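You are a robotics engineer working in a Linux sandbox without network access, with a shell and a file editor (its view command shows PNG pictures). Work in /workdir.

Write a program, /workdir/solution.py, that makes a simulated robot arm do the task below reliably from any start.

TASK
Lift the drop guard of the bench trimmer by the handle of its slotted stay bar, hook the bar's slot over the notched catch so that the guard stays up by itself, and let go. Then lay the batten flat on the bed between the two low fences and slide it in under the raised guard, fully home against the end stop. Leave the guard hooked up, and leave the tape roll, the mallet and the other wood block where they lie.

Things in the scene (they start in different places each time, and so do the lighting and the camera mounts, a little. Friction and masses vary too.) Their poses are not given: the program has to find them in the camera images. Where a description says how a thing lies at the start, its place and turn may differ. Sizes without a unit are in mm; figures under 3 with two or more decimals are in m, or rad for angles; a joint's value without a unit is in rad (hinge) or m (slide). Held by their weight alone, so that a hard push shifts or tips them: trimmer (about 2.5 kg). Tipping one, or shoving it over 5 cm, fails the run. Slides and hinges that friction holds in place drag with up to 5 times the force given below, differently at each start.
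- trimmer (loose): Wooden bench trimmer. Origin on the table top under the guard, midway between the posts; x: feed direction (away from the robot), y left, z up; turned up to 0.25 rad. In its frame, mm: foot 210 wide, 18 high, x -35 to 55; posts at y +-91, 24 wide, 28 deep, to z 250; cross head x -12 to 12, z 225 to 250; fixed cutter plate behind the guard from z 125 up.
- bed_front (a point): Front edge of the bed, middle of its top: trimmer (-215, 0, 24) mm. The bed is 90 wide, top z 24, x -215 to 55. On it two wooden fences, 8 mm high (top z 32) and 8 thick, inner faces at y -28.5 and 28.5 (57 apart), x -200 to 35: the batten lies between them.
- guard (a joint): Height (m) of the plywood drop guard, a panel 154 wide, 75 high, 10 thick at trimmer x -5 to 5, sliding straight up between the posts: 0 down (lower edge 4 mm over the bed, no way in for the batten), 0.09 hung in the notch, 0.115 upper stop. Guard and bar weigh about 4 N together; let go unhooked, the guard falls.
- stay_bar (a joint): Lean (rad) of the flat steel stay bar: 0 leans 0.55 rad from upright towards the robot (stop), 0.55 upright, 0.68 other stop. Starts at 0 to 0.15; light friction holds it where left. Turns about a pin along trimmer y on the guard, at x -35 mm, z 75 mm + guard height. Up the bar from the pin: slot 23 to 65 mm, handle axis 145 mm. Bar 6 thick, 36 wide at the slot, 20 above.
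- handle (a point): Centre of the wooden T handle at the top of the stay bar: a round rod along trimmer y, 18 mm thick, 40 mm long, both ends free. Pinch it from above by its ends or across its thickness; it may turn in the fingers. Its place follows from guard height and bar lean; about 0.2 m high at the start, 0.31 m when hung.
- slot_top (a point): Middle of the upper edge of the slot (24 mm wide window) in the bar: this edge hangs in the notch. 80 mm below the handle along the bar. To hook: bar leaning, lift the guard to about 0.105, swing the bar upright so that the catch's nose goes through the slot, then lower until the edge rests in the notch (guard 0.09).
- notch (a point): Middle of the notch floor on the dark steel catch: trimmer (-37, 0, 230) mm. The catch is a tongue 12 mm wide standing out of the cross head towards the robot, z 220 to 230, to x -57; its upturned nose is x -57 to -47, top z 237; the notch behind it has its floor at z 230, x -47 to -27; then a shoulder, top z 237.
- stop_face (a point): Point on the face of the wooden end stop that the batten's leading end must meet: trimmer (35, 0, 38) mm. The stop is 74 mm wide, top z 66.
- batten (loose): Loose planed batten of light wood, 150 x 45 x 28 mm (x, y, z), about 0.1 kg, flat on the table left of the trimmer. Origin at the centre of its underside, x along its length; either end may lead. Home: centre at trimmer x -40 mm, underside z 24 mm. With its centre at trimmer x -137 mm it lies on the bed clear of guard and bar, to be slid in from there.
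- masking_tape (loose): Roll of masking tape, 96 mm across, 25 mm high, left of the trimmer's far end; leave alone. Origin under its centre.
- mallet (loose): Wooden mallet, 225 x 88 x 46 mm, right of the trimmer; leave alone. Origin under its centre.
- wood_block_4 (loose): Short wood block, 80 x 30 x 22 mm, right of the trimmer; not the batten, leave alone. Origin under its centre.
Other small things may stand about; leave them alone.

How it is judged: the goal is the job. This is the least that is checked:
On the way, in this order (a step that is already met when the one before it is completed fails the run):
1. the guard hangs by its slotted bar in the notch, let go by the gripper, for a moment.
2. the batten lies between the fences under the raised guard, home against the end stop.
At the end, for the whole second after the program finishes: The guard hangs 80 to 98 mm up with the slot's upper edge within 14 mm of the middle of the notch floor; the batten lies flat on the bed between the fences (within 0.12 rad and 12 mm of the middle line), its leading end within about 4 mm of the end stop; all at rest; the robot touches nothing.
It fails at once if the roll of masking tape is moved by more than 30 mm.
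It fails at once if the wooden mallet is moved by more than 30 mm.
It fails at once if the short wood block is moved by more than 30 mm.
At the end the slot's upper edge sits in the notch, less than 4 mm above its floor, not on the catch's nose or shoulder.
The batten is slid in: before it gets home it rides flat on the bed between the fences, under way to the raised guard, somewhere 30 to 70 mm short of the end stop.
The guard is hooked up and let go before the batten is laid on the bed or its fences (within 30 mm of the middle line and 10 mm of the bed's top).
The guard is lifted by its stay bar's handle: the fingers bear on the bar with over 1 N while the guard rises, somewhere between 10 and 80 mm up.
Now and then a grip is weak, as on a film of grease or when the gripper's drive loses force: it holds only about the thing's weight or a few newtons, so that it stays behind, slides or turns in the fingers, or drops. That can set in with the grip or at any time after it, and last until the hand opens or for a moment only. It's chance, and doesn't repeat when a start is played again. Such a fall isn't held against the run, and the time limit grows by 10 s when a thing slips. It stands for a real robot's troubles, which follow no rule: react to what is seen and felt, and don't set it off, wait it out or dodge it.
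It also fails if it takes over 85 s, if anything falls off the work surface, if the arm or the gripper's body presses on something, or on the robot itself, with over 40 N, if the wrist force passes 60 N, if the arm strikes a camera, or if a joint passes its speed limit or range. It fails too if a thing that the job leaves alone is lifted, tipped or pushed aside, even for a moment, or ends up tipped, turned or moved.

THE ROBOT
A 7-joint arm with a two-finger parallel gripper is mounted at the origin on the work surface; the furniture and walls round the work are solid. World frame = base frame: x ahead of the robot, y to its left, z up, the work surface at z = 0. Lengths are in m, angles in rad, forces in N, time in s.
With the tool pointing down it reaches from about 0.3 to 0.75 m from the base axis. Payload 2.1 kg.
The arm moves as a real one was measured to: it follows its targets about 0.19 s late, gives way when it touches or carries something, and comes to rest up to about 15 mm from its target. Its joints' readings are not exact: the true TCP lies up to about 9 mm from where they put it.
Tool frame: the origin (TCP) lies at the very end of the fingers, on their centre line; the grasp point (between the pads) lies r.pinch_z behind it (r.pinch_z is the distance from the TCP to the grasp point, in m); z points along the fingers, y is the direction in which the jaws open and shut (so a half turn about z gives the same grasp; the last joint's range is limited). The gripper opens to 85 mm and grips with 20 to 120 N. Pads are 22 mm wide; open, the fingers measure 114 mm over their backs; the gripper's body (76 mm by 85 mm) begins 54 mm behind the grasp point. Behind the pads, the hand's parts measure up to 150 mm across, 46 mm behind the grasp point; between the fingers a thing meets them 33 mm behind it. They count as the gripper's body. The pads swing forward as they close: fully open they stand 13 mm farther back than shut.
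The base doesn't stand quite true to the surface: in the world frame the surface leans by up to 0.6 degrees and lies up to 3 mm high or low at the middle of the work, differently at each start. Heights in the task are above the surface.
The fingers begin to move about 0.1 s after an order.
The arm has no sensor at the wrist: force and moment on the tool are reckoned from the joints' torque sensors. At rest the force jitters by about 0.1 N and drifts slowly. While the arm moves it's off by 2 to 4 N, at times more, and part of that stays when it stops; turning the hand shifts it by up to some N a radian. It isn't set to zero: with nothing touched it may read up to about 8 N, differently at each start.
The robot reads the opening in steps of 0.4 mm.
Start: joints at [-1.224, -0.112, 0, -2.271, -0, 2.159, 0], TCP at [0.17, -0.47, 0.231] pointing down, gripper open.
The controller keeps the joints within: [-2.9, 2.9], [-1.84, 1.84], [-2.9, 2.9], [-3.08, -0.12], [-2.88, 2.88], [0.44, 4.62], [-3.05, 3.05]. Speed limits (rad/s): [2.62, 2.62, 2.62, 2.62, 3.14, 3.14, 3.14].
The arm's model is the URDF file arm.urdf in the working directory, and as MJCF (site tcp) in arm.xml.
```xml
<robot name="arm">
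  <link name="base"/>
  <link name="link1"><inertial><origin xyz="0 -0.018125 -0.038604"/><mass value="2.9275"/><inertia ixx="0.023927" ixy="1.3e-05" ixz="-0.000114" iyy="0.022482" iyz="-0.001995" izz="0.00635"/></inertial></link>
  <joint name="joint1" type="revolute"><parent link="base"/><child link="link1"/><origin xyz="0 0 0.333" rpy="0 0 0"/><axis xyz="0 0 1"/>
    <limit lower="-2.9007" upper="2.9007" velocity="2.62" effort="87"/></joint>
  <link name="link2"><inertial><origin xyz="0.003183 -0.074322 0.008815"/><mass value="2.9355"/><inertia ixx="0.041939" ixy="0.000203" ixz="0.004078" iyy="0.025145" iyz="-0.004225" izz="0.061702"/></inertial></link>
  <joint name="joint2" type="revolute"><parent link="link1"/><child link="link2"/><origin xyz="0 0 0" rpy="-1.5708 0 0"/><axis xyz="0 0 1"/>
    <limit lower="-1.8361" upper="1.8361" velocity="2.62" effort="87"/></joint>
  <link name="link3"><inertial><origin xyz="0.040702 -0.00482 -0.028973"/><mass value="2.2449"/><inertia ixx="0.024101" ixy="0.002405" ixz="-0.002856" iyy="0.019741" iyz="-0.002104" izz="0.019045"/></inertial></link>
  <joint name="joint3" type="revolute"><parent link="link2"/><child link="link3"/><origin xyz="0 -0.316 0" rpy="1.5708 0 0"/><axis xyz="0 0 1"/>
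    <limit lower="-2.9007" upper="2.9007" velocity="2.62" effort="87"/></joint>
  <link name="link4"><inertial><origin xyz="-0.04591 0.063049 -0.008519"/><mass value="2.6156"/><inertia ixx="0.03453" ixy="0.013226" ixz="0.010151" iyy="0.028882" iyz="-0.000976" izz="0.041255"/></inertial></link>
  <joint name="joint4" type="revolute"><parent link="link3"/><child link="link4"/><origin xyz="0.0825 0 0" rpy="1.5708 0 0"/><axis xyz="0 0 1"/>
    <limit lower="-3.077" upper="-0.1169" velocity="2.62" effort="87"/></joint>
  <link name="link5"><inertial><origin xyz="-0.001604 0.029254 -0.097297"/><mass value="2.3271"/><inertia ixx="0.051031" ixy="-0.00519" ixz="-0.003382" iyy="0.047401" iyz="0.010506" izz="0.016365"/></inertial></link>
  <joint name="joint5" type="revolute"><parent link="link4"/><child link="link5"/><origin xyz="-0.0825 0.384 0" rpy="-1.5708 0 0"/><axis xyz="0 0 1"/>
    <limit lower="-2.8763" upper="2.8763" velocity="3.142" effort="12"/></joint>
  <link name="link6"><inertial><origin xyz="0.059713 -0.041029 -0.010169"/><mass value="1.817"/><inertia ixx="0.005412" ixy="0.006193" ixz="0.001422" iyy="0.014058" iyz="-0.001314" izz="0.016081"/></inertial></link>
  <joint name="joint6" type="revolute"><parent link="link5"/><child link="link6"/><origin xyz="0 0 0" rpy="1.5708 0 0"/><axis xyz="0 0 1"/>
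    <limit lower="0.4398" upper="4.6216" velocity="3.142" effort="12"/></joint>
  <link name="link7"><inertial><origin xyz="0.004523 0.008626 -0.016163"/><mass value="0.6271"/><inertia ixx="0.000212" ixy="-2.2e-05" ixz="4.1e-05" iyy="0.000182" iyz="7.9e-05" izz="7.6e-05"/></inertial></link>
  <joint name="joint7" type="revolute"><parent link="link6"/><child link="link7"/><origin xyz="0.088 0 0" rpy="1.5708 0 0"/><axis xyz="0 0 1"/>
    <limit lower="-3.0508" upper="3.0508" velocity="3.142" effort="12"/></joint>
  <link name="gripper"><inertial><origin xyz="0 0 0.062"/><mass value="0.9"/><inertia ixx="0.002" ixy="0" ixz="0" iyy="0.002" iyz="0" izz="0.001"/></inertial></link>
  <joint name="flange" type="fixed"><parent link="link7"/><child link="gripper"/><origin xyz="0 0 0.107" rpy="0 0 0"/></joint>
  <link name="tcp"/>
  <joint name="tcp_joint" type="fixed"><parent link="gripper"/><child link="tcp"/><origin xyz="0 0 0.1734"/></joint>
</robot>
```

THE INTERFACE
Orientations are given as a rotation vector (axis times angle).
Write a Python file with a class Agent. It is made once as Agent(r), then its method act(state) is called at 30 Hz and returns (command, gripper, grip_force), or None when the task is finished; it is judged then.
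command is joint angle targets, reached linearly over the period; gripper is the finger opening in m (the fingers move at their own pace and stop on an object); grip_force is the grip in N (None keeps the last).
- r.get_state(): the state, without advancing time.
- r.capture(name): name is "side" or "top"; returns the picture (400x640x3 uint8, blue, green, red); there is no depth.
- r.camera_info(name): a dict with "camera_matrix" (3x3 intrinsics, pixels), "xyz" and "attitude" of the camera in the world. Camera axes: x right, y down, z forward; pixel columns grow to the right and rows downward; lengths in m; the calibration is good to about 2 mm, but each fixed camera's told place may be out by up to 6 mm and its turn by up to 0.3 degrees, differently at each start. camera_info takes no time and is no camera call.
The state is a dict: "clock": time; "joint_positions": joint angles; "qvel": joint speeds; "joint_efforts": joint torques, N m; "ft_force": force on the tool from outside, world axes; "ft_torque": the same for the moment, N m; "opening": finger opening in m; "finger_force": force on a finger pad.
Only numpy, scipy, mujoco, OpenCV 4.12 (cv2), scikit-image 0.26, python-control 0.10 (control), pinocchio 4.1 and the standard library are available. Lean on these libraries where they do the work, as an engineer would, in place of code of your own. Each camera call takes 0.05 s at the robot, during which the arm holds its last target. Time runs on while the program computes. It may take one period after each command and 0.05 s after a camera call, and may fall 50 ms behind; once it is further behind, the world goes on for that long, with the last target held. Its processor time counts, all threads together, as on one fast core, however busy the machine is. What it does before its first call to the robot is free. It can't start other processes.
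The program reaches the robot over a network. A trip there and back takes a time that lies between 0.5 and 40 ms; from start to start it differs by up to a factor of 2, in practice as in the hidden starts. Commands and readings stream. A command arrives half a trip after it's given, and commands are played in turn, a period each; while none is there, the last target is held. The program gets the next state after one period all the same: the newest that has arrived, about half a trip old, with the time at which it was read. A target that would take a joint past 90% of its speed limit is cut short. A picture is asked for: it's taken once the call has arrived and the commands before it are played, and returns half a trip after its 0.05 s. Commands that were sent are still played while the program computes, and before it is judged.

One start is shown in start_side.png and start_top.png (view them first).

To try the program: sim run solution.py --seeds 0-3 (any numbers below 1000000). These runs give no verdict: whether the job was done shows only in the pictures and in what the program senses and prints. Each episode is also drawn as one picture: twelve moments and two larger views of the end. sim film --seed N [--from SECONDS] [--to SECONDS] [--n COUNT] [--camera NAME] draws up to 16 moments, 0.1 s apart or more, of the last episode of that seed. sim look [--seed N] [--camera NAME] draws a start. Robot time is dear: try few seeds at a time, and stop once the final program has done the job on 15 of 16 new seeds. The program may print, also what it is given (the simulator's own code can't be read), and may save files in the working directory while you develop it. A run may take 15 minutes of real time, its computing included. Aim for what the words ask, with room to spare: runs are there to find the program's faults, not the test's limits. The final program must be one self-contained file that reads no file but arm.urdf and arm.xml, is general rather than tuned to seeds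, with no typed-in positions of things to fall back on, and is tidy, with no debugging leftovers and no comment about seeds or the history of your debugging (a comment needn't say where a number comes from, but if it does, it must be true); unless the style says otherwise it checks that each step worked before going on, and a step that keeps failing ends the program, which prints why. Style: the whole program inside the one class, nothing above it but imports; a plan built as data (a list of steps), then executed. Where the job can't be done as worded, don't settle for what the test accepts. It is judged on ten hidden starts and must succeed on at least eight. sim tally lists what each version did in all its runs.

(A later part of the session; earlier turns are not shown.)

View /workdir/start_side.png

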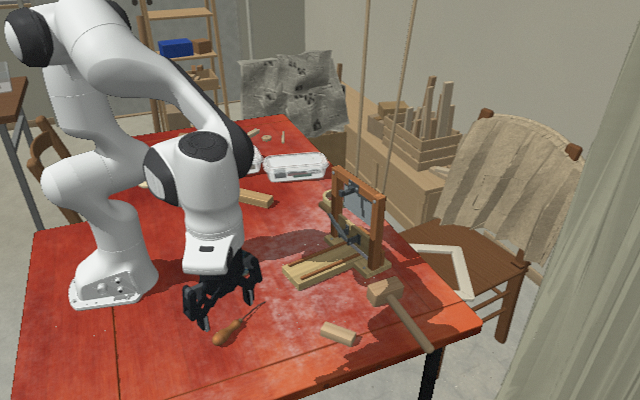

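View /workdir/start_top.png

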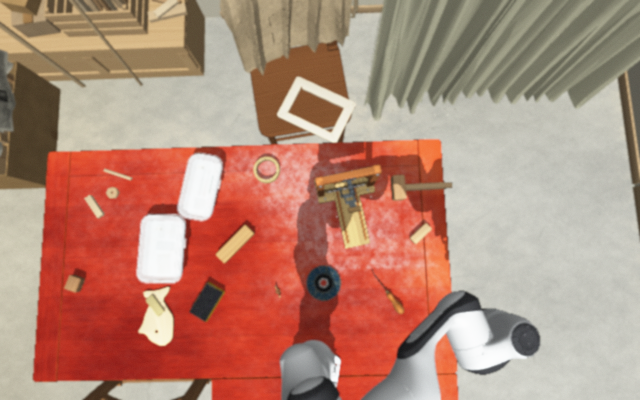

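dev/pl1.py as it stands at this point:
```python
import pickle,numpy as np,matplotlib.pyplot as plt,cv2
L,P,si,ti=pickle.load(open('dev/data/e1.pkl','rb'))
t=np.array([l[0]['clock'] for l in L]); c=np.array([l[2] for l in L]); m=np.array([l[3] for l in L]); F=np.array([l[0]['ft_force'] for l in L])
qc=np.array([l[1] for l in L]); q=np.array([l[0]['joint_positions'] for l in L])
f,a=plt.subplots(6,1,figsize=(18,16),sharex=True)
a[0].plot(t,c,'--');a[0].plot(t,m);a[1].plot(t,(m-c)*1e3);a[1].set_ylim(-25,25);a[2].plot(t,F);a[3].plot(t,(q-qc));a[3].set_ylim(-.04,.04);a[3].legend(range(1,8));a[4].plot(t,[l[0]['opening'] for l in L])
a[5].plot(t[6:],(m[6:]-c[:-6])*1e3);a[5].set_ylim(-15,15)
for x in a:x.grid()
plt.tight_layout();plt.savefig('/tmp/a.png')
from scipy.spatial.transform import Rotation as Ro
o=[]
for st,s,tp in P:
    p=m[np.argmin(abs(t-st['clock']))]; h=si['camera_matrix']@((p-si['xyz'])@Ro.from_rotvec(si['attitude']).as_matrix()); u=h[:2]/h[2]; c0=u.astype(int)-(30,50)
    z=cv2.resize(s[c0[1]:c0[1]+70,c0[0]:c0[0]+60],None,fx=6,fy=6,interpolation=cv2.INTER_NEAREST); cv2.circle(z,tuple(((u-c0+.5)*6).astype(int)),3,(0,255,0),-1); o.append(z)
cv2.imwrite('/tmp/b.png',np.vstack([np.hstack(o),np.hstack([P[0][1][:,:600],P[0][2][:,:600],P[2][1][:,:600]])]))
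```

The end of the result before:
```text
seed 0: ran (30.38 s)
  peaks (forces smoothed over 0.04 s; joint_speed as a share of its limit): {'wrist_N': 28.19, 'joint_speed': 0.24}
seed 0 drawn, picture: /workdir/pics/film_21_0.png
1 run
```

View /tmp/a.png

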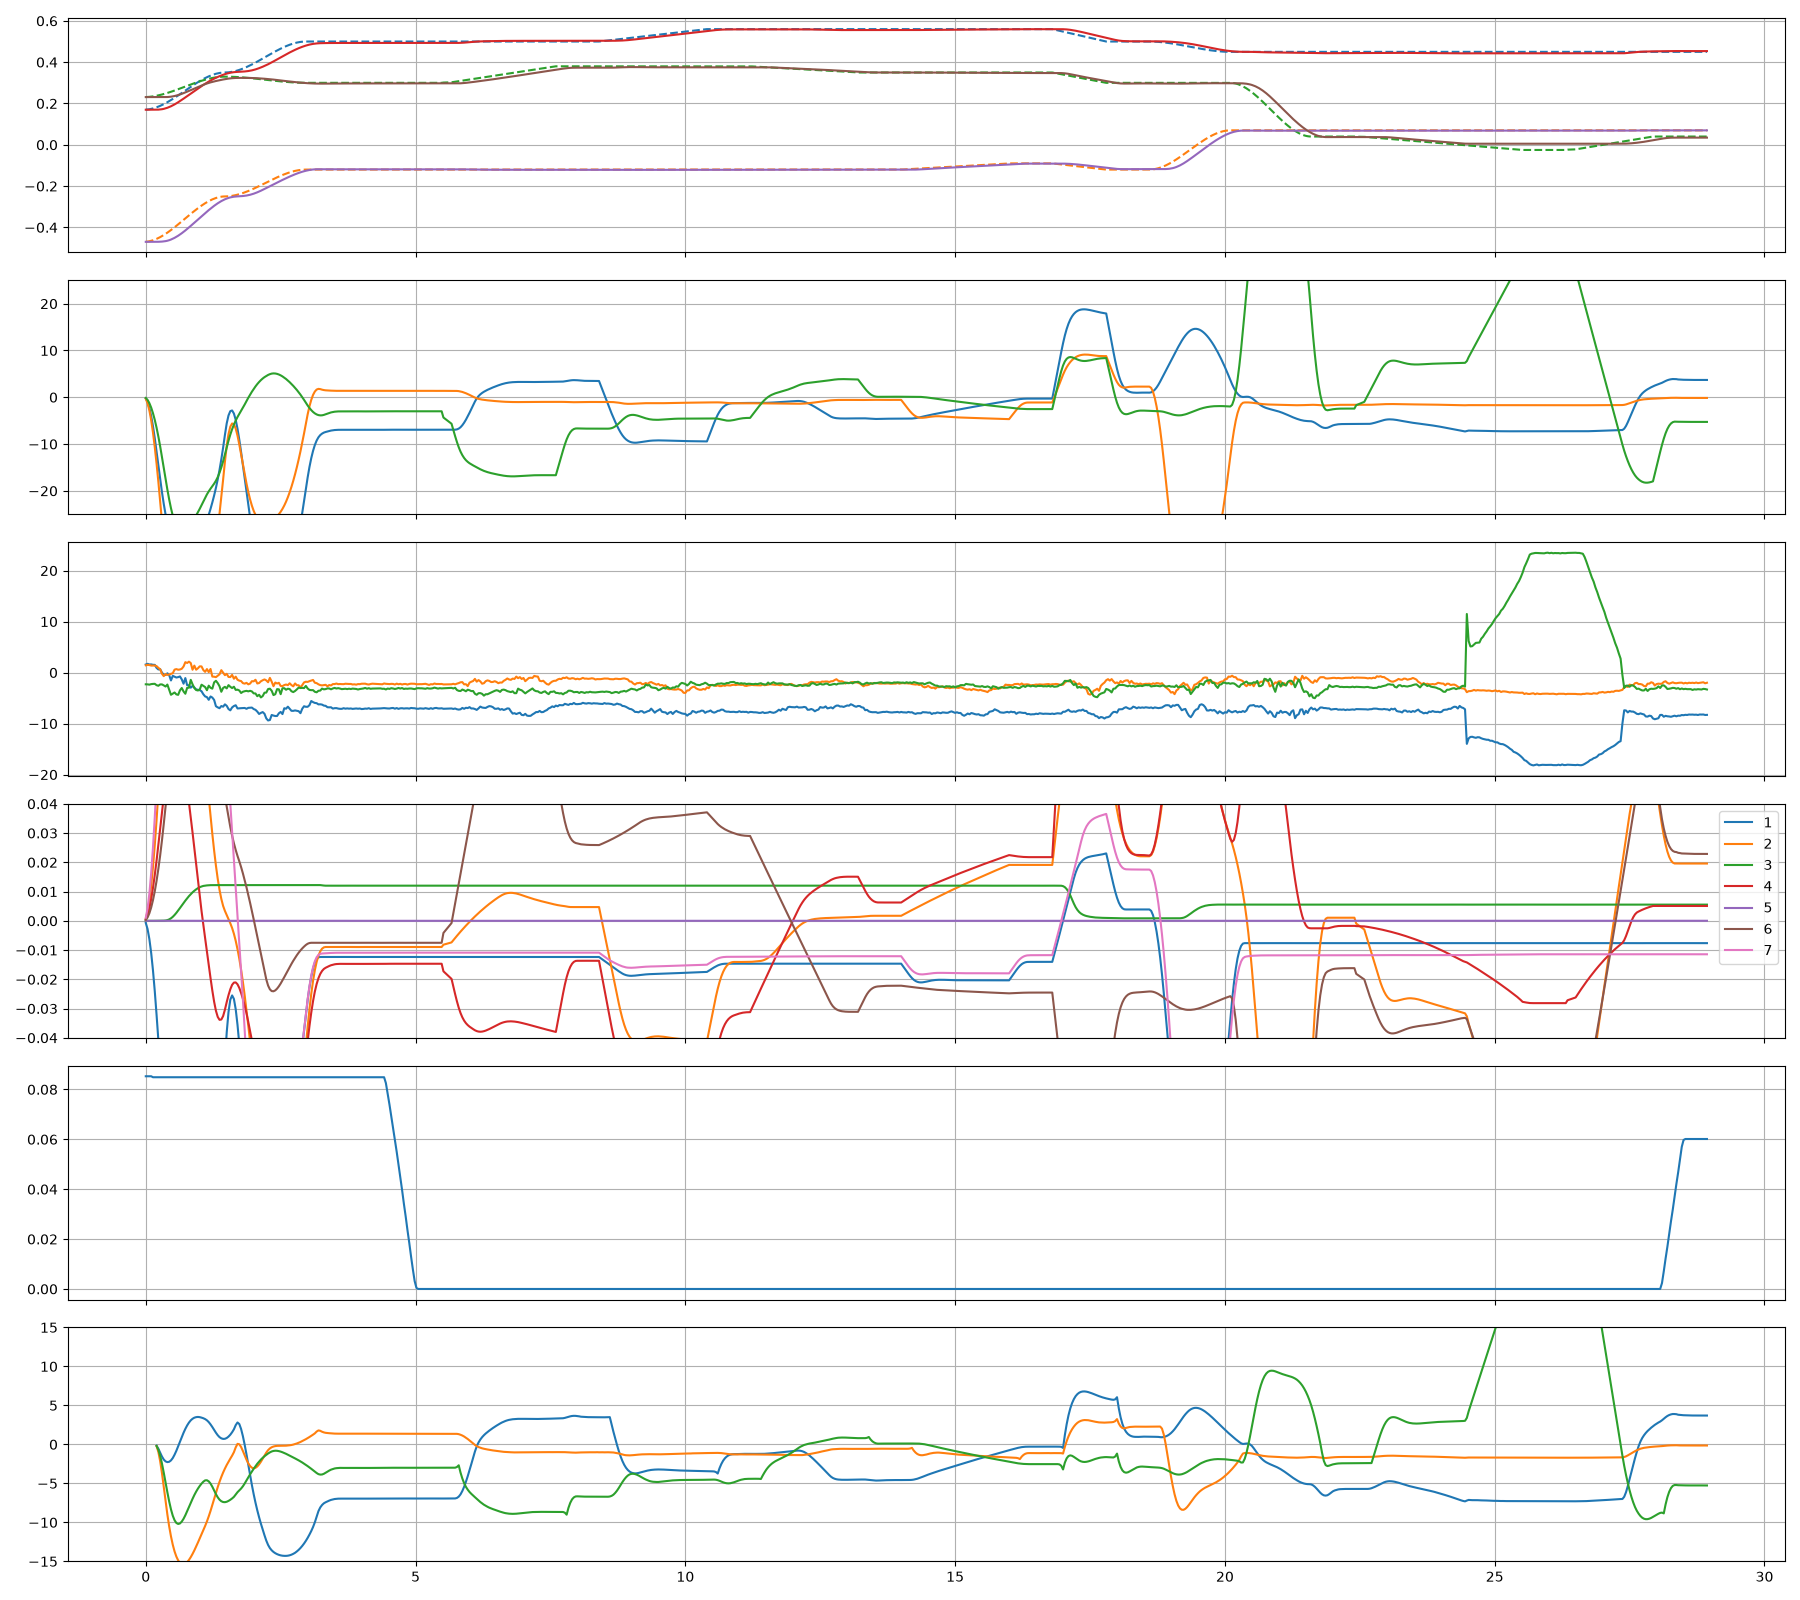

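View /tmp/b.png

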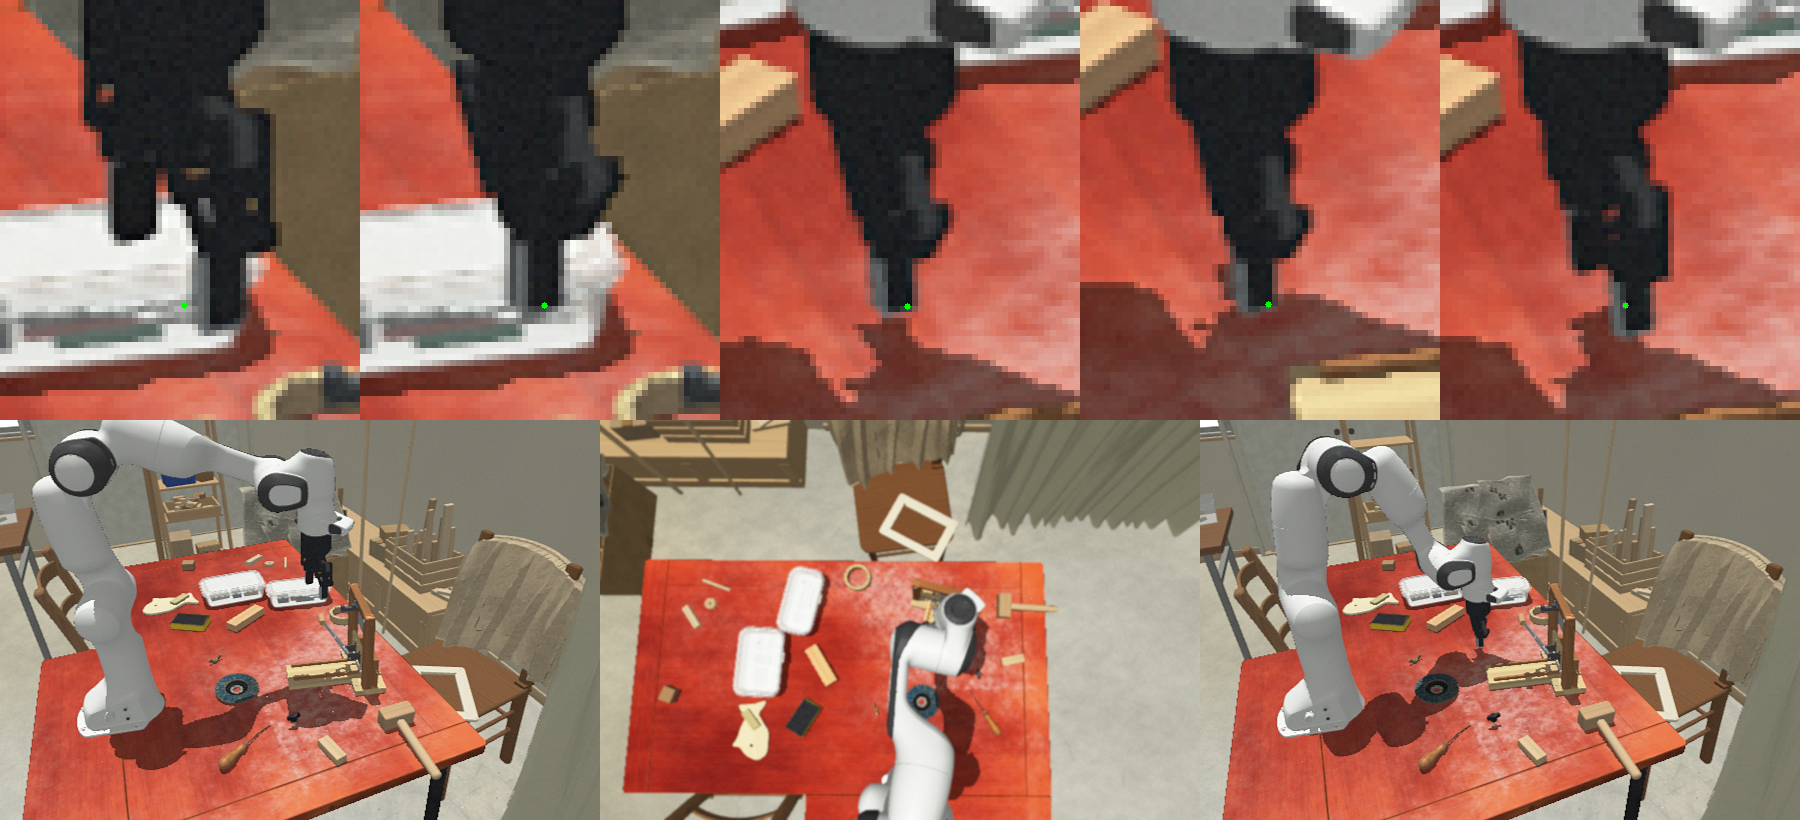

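```bash
cd /workdir; cat > dev/ident.py <<'E'
import pickle,numpy as np,matplotlib.pyplot as plt,mujoco
L,P,si,ti=pickle.load(open('dev/data/e1.pkl','rb'))
t=np.array([l[0]['clock'] for l in L]); F=np.array([l[0]['ft_force'] for l in L])
qc=np.array([l[1] for l in L]); q=np.array([l[0]['joint_positions'] for l in L]); v=np.array([l[0]['qvel'] for l in L])
m=mujoco.MjModel.from_xml_path('arm.xml'); d=mujoco.MjData(m)
v=np.gradient(q,t,axis=0); acc=np.gradient(v,t,axis=0)
f,a=plt.subplots(7,2,figsize=(18,16))
T=[]
for k in range(len(t)):
    d.qpos[:]=q[k]; mujoco.mj_forward(m,d); J=np.zeros((6,7)); mujoco.mj_jacSite(m,d,J[:3],J[3:],0)
    Jf=np.zeros((6,7)); mujoco.mj_jacBody(m,d,Jf[:3],Jf[3:],m.body('gripper').id)
    e=np.array([np.interp(t[k]-.09,t,qc[:,j]) for j in range(7)])-q[k]
    K=Jf.T@np.diag([750,750,750,15,15,15])@Jf+np.diag([40,30,50,25,35,25,10]); Dm=Jf.T@np.diag([37,37,37,2,2,2])@Jf+np.diag([4,6,5,5,3,2,1])
    Ma=np.zeros(7); mujoco.mj_mulM(m,d,Ma,acc[k])
    T.append(K@e-Dm@v[k]-Ma)
T=np.array(T); ok=t<24.3
for j in range(7):
    a[j,0].plot(t,T[:,j]); a[j,0].plot(t,v[:,j]*10);a[j,0].set_ylim(-5,5); a[j,0].grid(); a[j,1].plot(v[ok,j],T[ok,j],'.'); a[j,1].grid()
plt.tight_layout();plt.savefig('/tmp/a.png')
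k=np.argmin(abs(t-26)); d.qpos[:]=q[k]; mujoco.mj_forward(m,d);mujoco.mj_jacSite(m,d,J[:3],J[3:],0); print(T[k],J[:3].T@(F[k]-F[k-60]))
E
python dev/ident.py
```

View /tmp/a.png

```text
[ 0.45545999 11.98877379 -0.12318481 -3.47865748  0.09825566  0.99207507
  0.25434562] [-2.09827096e-01 -8.53055645e+00 -2.27611625e-01  1.33997207e+00
 -7.35358623e-03 -7.16104631e-01 -1.89097048e-16]
```

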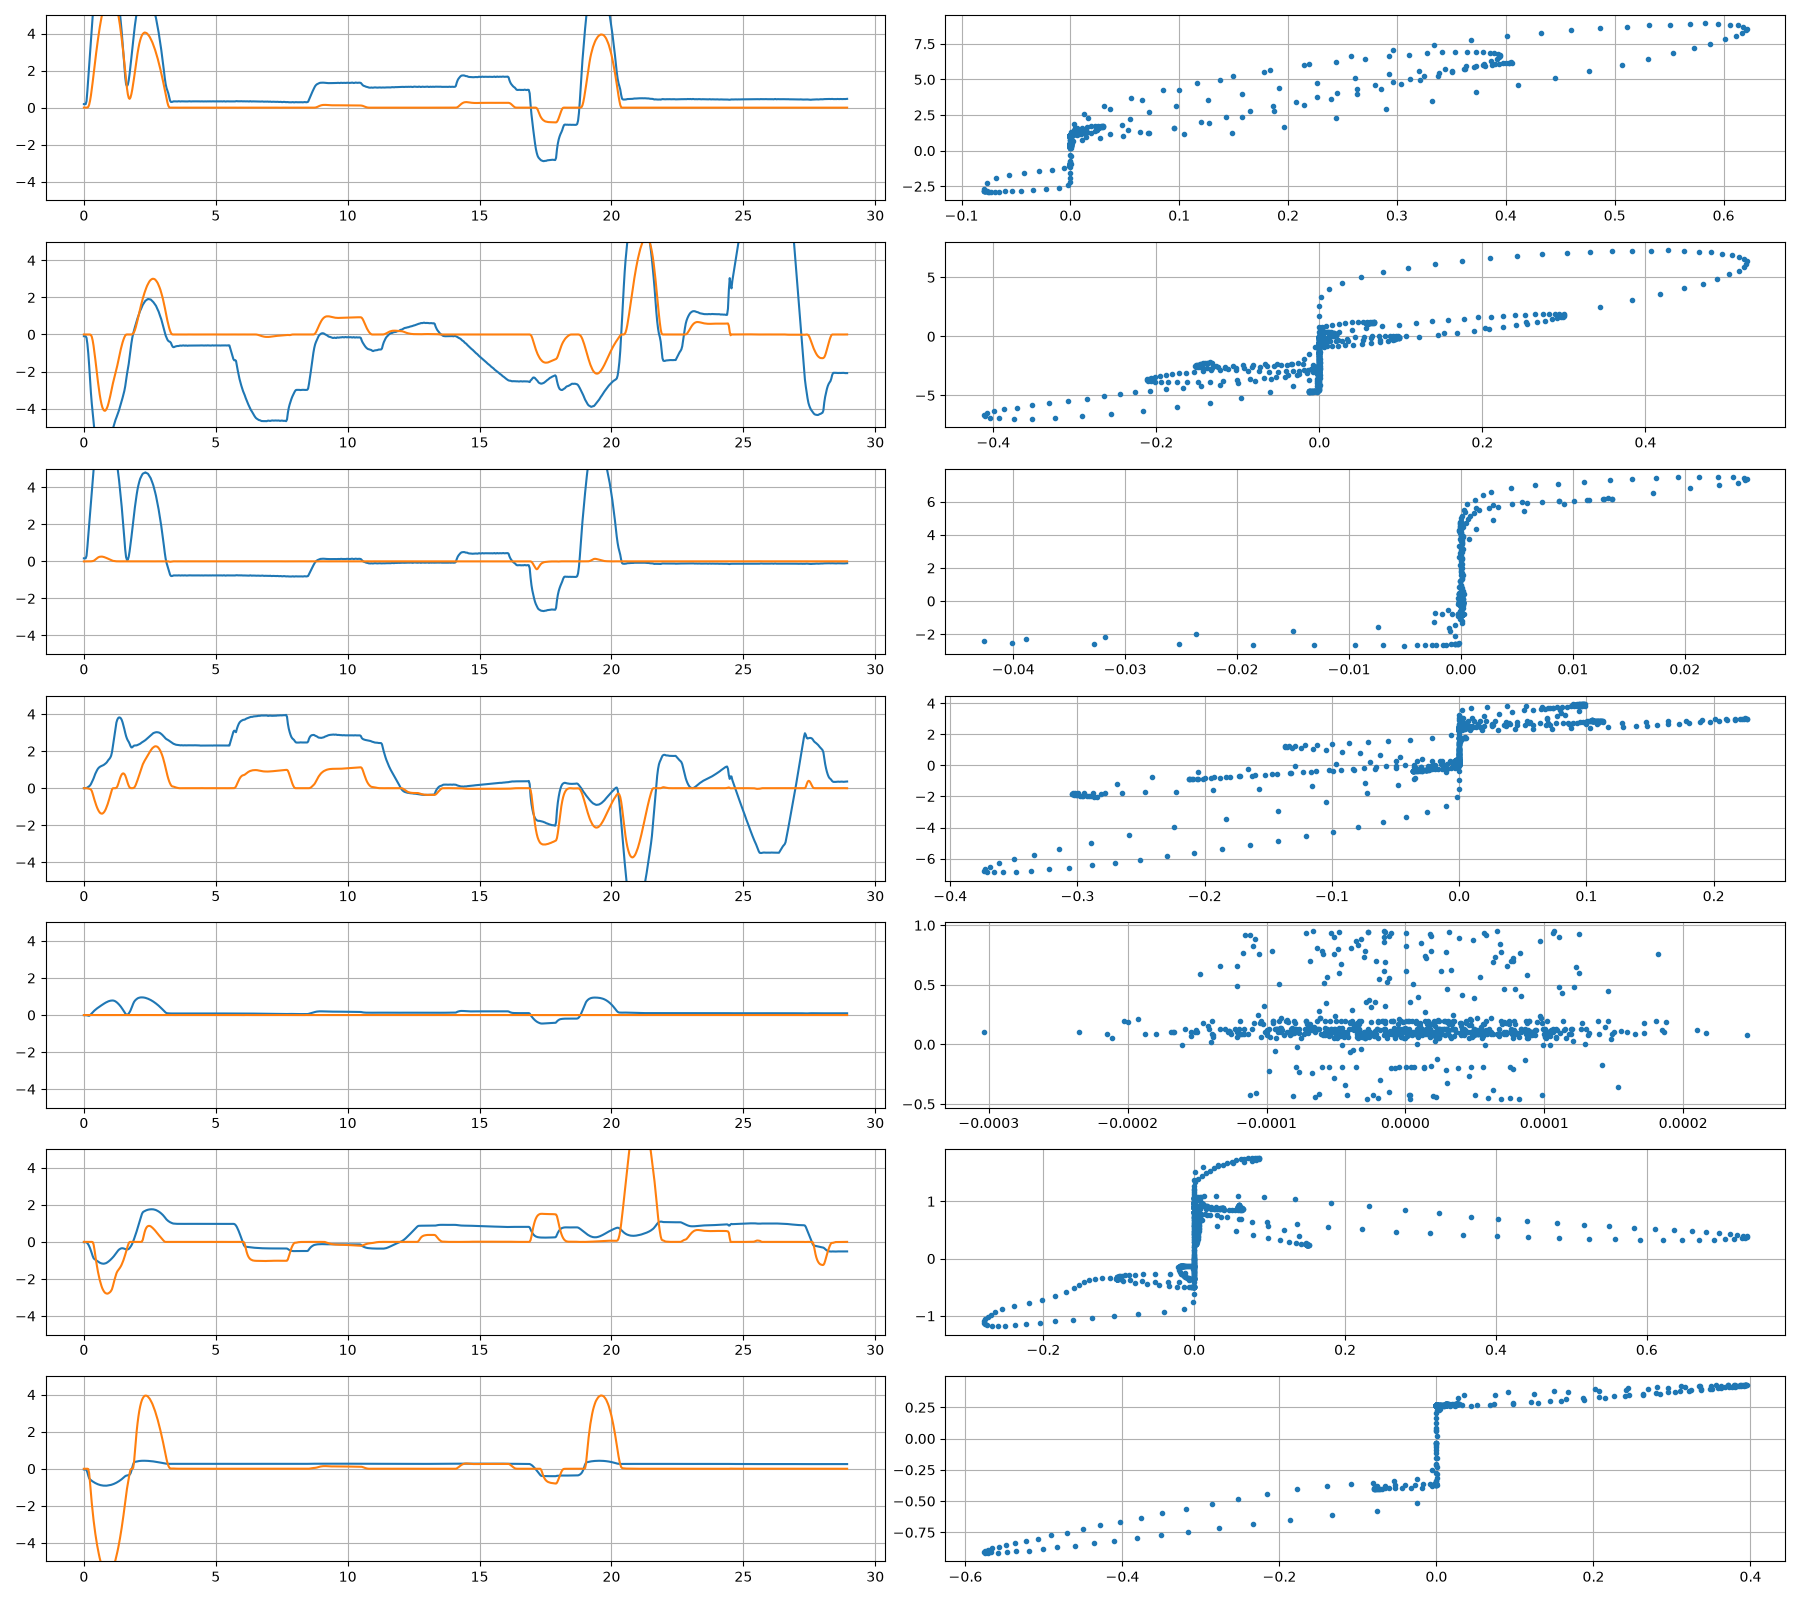

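```bash
cd /workdir; cat > dev/ident2.py <<'E'
import pickle,numpy as np,mujoco
np.set_printoptions(precision=2,suppress=True,linewidth=150)
L,P,si,ti=pickle.load(open('dev/data/e1.pkl','rb'))
t=np.array([l[0]['clock'] for l in L]); qc=np.array([l[1] for l in L]); q=np.array([l[0]['joint_positions'] for l in L])
m=mujoco.MjModel.from_xml_path('arm.xml'); d=mujoco.MjData(m)
v=np.gradient(q,t,axis=0); acc=np.gradient(v,t,axis=0)
Kq=np.array([40,30,50,25,35,25,10.])
for dl in (.04,.06,.08,.1,.12):
  A,b=[],[]
  for k in range(len(t)):
    if 24.3<t[k]<27.5: continue
    d.qpos[:]=q[k]; mujoco.mj_forward(m,d); J=np.zeros((6,7)); mujoco.mj_jacBody(m,d,J[:3],J[3:],m.body('gripper').id)
    e=np.array([np.interp(t[k]-dl,t,qc[:,j]) for j in range(7)])-q[k]
    Ma=np.zeros(7); mujoco.mj_mulM(m,d,Ma,acc[k]); Jt,Jr=J[:3].T@J[:3],J[3:].T@J[3:]
    R=np.c_[Jt@e,Jr@e,-Jt@v[k],-Jr@v[k],-np.diag(v[k]),-np.diag(np.sign(v[k])),-np.eye(7)]
    ok=abs(v[k])>.005
    A.append(R[ok]); b.append((Ma-Kq*e)[ok])
  A=np.vstack(A);b=np.hstack(b); x=np.linalg.lstsq(A,b,rcond=None)[0]; print(dl,np.std(A@x-b),x[:4],x[4:11],x[11:18],x[18:])
E
python dev/ident2.py
```

```text
0.04 0.16038724463523016 [170.12   6.42  20.1    1.22] [8.42 7.81 2.82 6.87 0.   4.11 1.98] [0.65 0.73 0.58 0.62 0.   0.67 0.22] [ 0.12 -0.45  0.02  0.35  0.    0.03 -0.05]
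0.06 0.12707271627447964 [223.83   8.87  25.53   1.5 ] [ 7.67  7.41  3.68  6.65 -0.    3.62  1.82] [0.68 0.8  0.64 0.64 0.   0.7  0.25] [ 0.09 -0.57  0.01  0.45  0.    0.05 -0.06]
0.08 0.09917028907093549 [288.28  11.73  30.48   1.73] [ 6.9   7.03  4.19  6.4  -0.    3.13  1.67] [ 0.73  0.88  0.69  0.67 -0.    0.72  0.29] [ 0.06 -0.7  -0.02  0.57  0.    0.08 -0.07]
0.1 0.09031662707795156 [366.79  15.09  34.74   1.91] [6.11 6.69 4.27 6.13 0.   2.62 1.52] [ 0.79  0.97  0.74  0.72 -0.    0.75  0.33] [ 0.03 -0.87 -0.07  0.71  0.    0.12 -0.08]
0.12 0.11421876245578366 [444.61  18.24  35.85   1.92] [ 5.31  6.37  4.05  5.8  -0.    2.11  1.37] [ 0.85  1.06  0.77  0.77 -0.    0.78  0.36] [-0.01 -1.02 -0.11  0.85  0.    0.15 -0.1 ]
```

```bash
cd /workdir; cat > dev/servo.py <<'E'
import numpy as np,mujoco,collections,matplotlib.pyplot as plt
from scipy.spatial.transform import Rotation as Ro
xml=open('arm.xml').read()
class Plant:
    def __init__(s,q,fs=1,delay=.1):
        s.m=mujoco.MjModel.from_xml_string(xml); s.m.opt.gravity[:]=0; s.m.opt.integrator=3
        s.m.dof_frictionloss[:]=fs*np.array([.8,1,.75,.72,.9,.75,.33]); s.m.dof_damping[:]=[6.1,6.7,4.3,6.1,4,2.6,1.5]; s.m.dof_solimp[:,:2]=.9999; s.m.dof_solref[:,0]=.004
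        s.d=mujoco.MjData(s.m); s.d.qpos[:]=q; mujoco.mj_forward(s.m,s.d); s.T=[-1,0];s.C=[q,q]; s.dl=delay
    def step(s,c):
        s.T.append(s.d.time+1e-6); s.C.append(c); end=(len(s.T)-2)/30; T=np.array(s.T[-8:]);C=np.array(s.C[-8:])
        J=np.zeros((6,7))
        while s.d.time<end:
            qc=np.array([np.interp(s.d.time-s.dl,T,C[:,j]) for j in range(7)])
            mujoco.mj_jacBody(s.m,s.d,J[:3],J[3:],8); e=qc-s.d.qpos
            s.d.qfrc_applied[:]=J.T@(np.repeat([370,15],3)*(J@e)-np.repeat([35,1.9],3)*(J@s.d.qvel))+np.array([40,30,50,25,35,25,10])*e-np.array([0,-.87,0,.7,0,.1,-.08])
            mujoco.mj_step(s.m,s.d)
        return s.d.qpos.copy()
m=mujoco.MjModel.from_xml_string(xml); d=mujoco.MjData(m)
def fk(q):
    d.qpos[:]=q; mujoco.mj_kinematics(m,d); mujoco.mj_comPos(m,d); J=np.zeros((6,7)); mujoco.mj_jacSite(m,d,J[:3],J[3:],0)
    return d.site_xpos[0].copy(),Ro.from_matrix(d.site_xmat[0].reshape(3,3)),J
def ik(p,R,q):
    for i in range(3):
        a,B,J=fk(q); P=np.linalg.pinv(J); q=q+P@np.r_[p-a,(R*B.inv()).as_rotvec()]-.1*(np.eye(7)-P@J)[:,2]*q[2]
    return q
R=Ro.from_rotvec([np.pi,0,0])
def run(ff,ki,kp,fs,delay=.1):
    q=np.array([0,0,0,-2,0,2,0.])
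    for i in range(5): q=ik(np.array([.4,-.2,.3]),R,q)
    pl=Plant(q,fs,delay); qm=q; p0=fk(q)[0]; path=[]
    for p,T,w in (([.55,-.05,.26],1.3,.6),([.55,-.05,.19],1.,.6),([.545,-.05,.30],2,.5),([.61,-.04,.315],1.6,.5),([.61,-.04,.29],1.2,.4),([.4,.3,.06],2,.6),([.4,.3,.02],1.,.6),([.5,0,.08],1.8,.6),([.5,0,.04],1.2,.6)):
        n=int(T*30); u=np.arange(1,n+1)/n; u=u*u*(3-2*u); path+=list(p0+u[:,None]*(p-p0))+[np.array(p)]*int(w*30); p0=np.array(p)
    hist=collections.deque([q]*4,4); qp=q; trim=np.zeros(7); E=[]; s=np.zeros(7)
    for p in path:
        qn=ik(p,R,q); v=(qn-q)*30; q=qn
        qp=qp+(hist[0]-qp)*.22; hist.append(q)
        a,B,J=fk(qm); a2,B2,_=fk(qp); e=np.r_[a2-a,(B2*B.inv()).as_rotvec()]; E.append(np.r_[a-a2,(B*B2.inv()).as_rotvec()/10]*1e3)
        eq=np.linalg.pinv(J)@e; eq=qp-qm
        trim+=ki/30*eq/(1+(np.linalg.norm(J[:3]@v)/.1)**2)
        Jf=np.zeros((6,7)); mujoco.mj_jacBody(m,d,Jf[:3],Jf[3:],8)
        K=Jf.T@np.diag(np.repeat([370,15],3))@Jf+np.diag([40,30,50,25,35,25,10])
        s=np.clip(s+v/30/.001,-1,1)
        qm=pl.step(q+trim+kp*eq+ff*np.linalg.solve(K,s*np.array([.8,1,.75,.72,.9,.75,.33])))
    return np.array(E),np.array(path)
f,a=plt.subplots(7,1,figsize=(18,18))
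for x,c in zip(a,((0,0,0,1),(0,3,0,1),(0,3,.6,1),(.8,2.5,0,1),(.8,3,.5,1),(.8,3,.5,.7,.13),(.8,3,.5,1.4))):
    E,p=run(*c); t=np.arange(len(E))/30; x.plot(t,E[:,:3]); x.plot(t,E[:,3:],':'); x.plot(t[1:],np.linalg.norm(np.diff(p,axis=0),axis=1)*300-8,'k');x.set_ylim(-8,8); x.grid(); x.set_title(str(c))
plt.tight_layout();plt.savefig('/tmp/a.png')
E
python dev/servo.py
```

View /tmp/a.png

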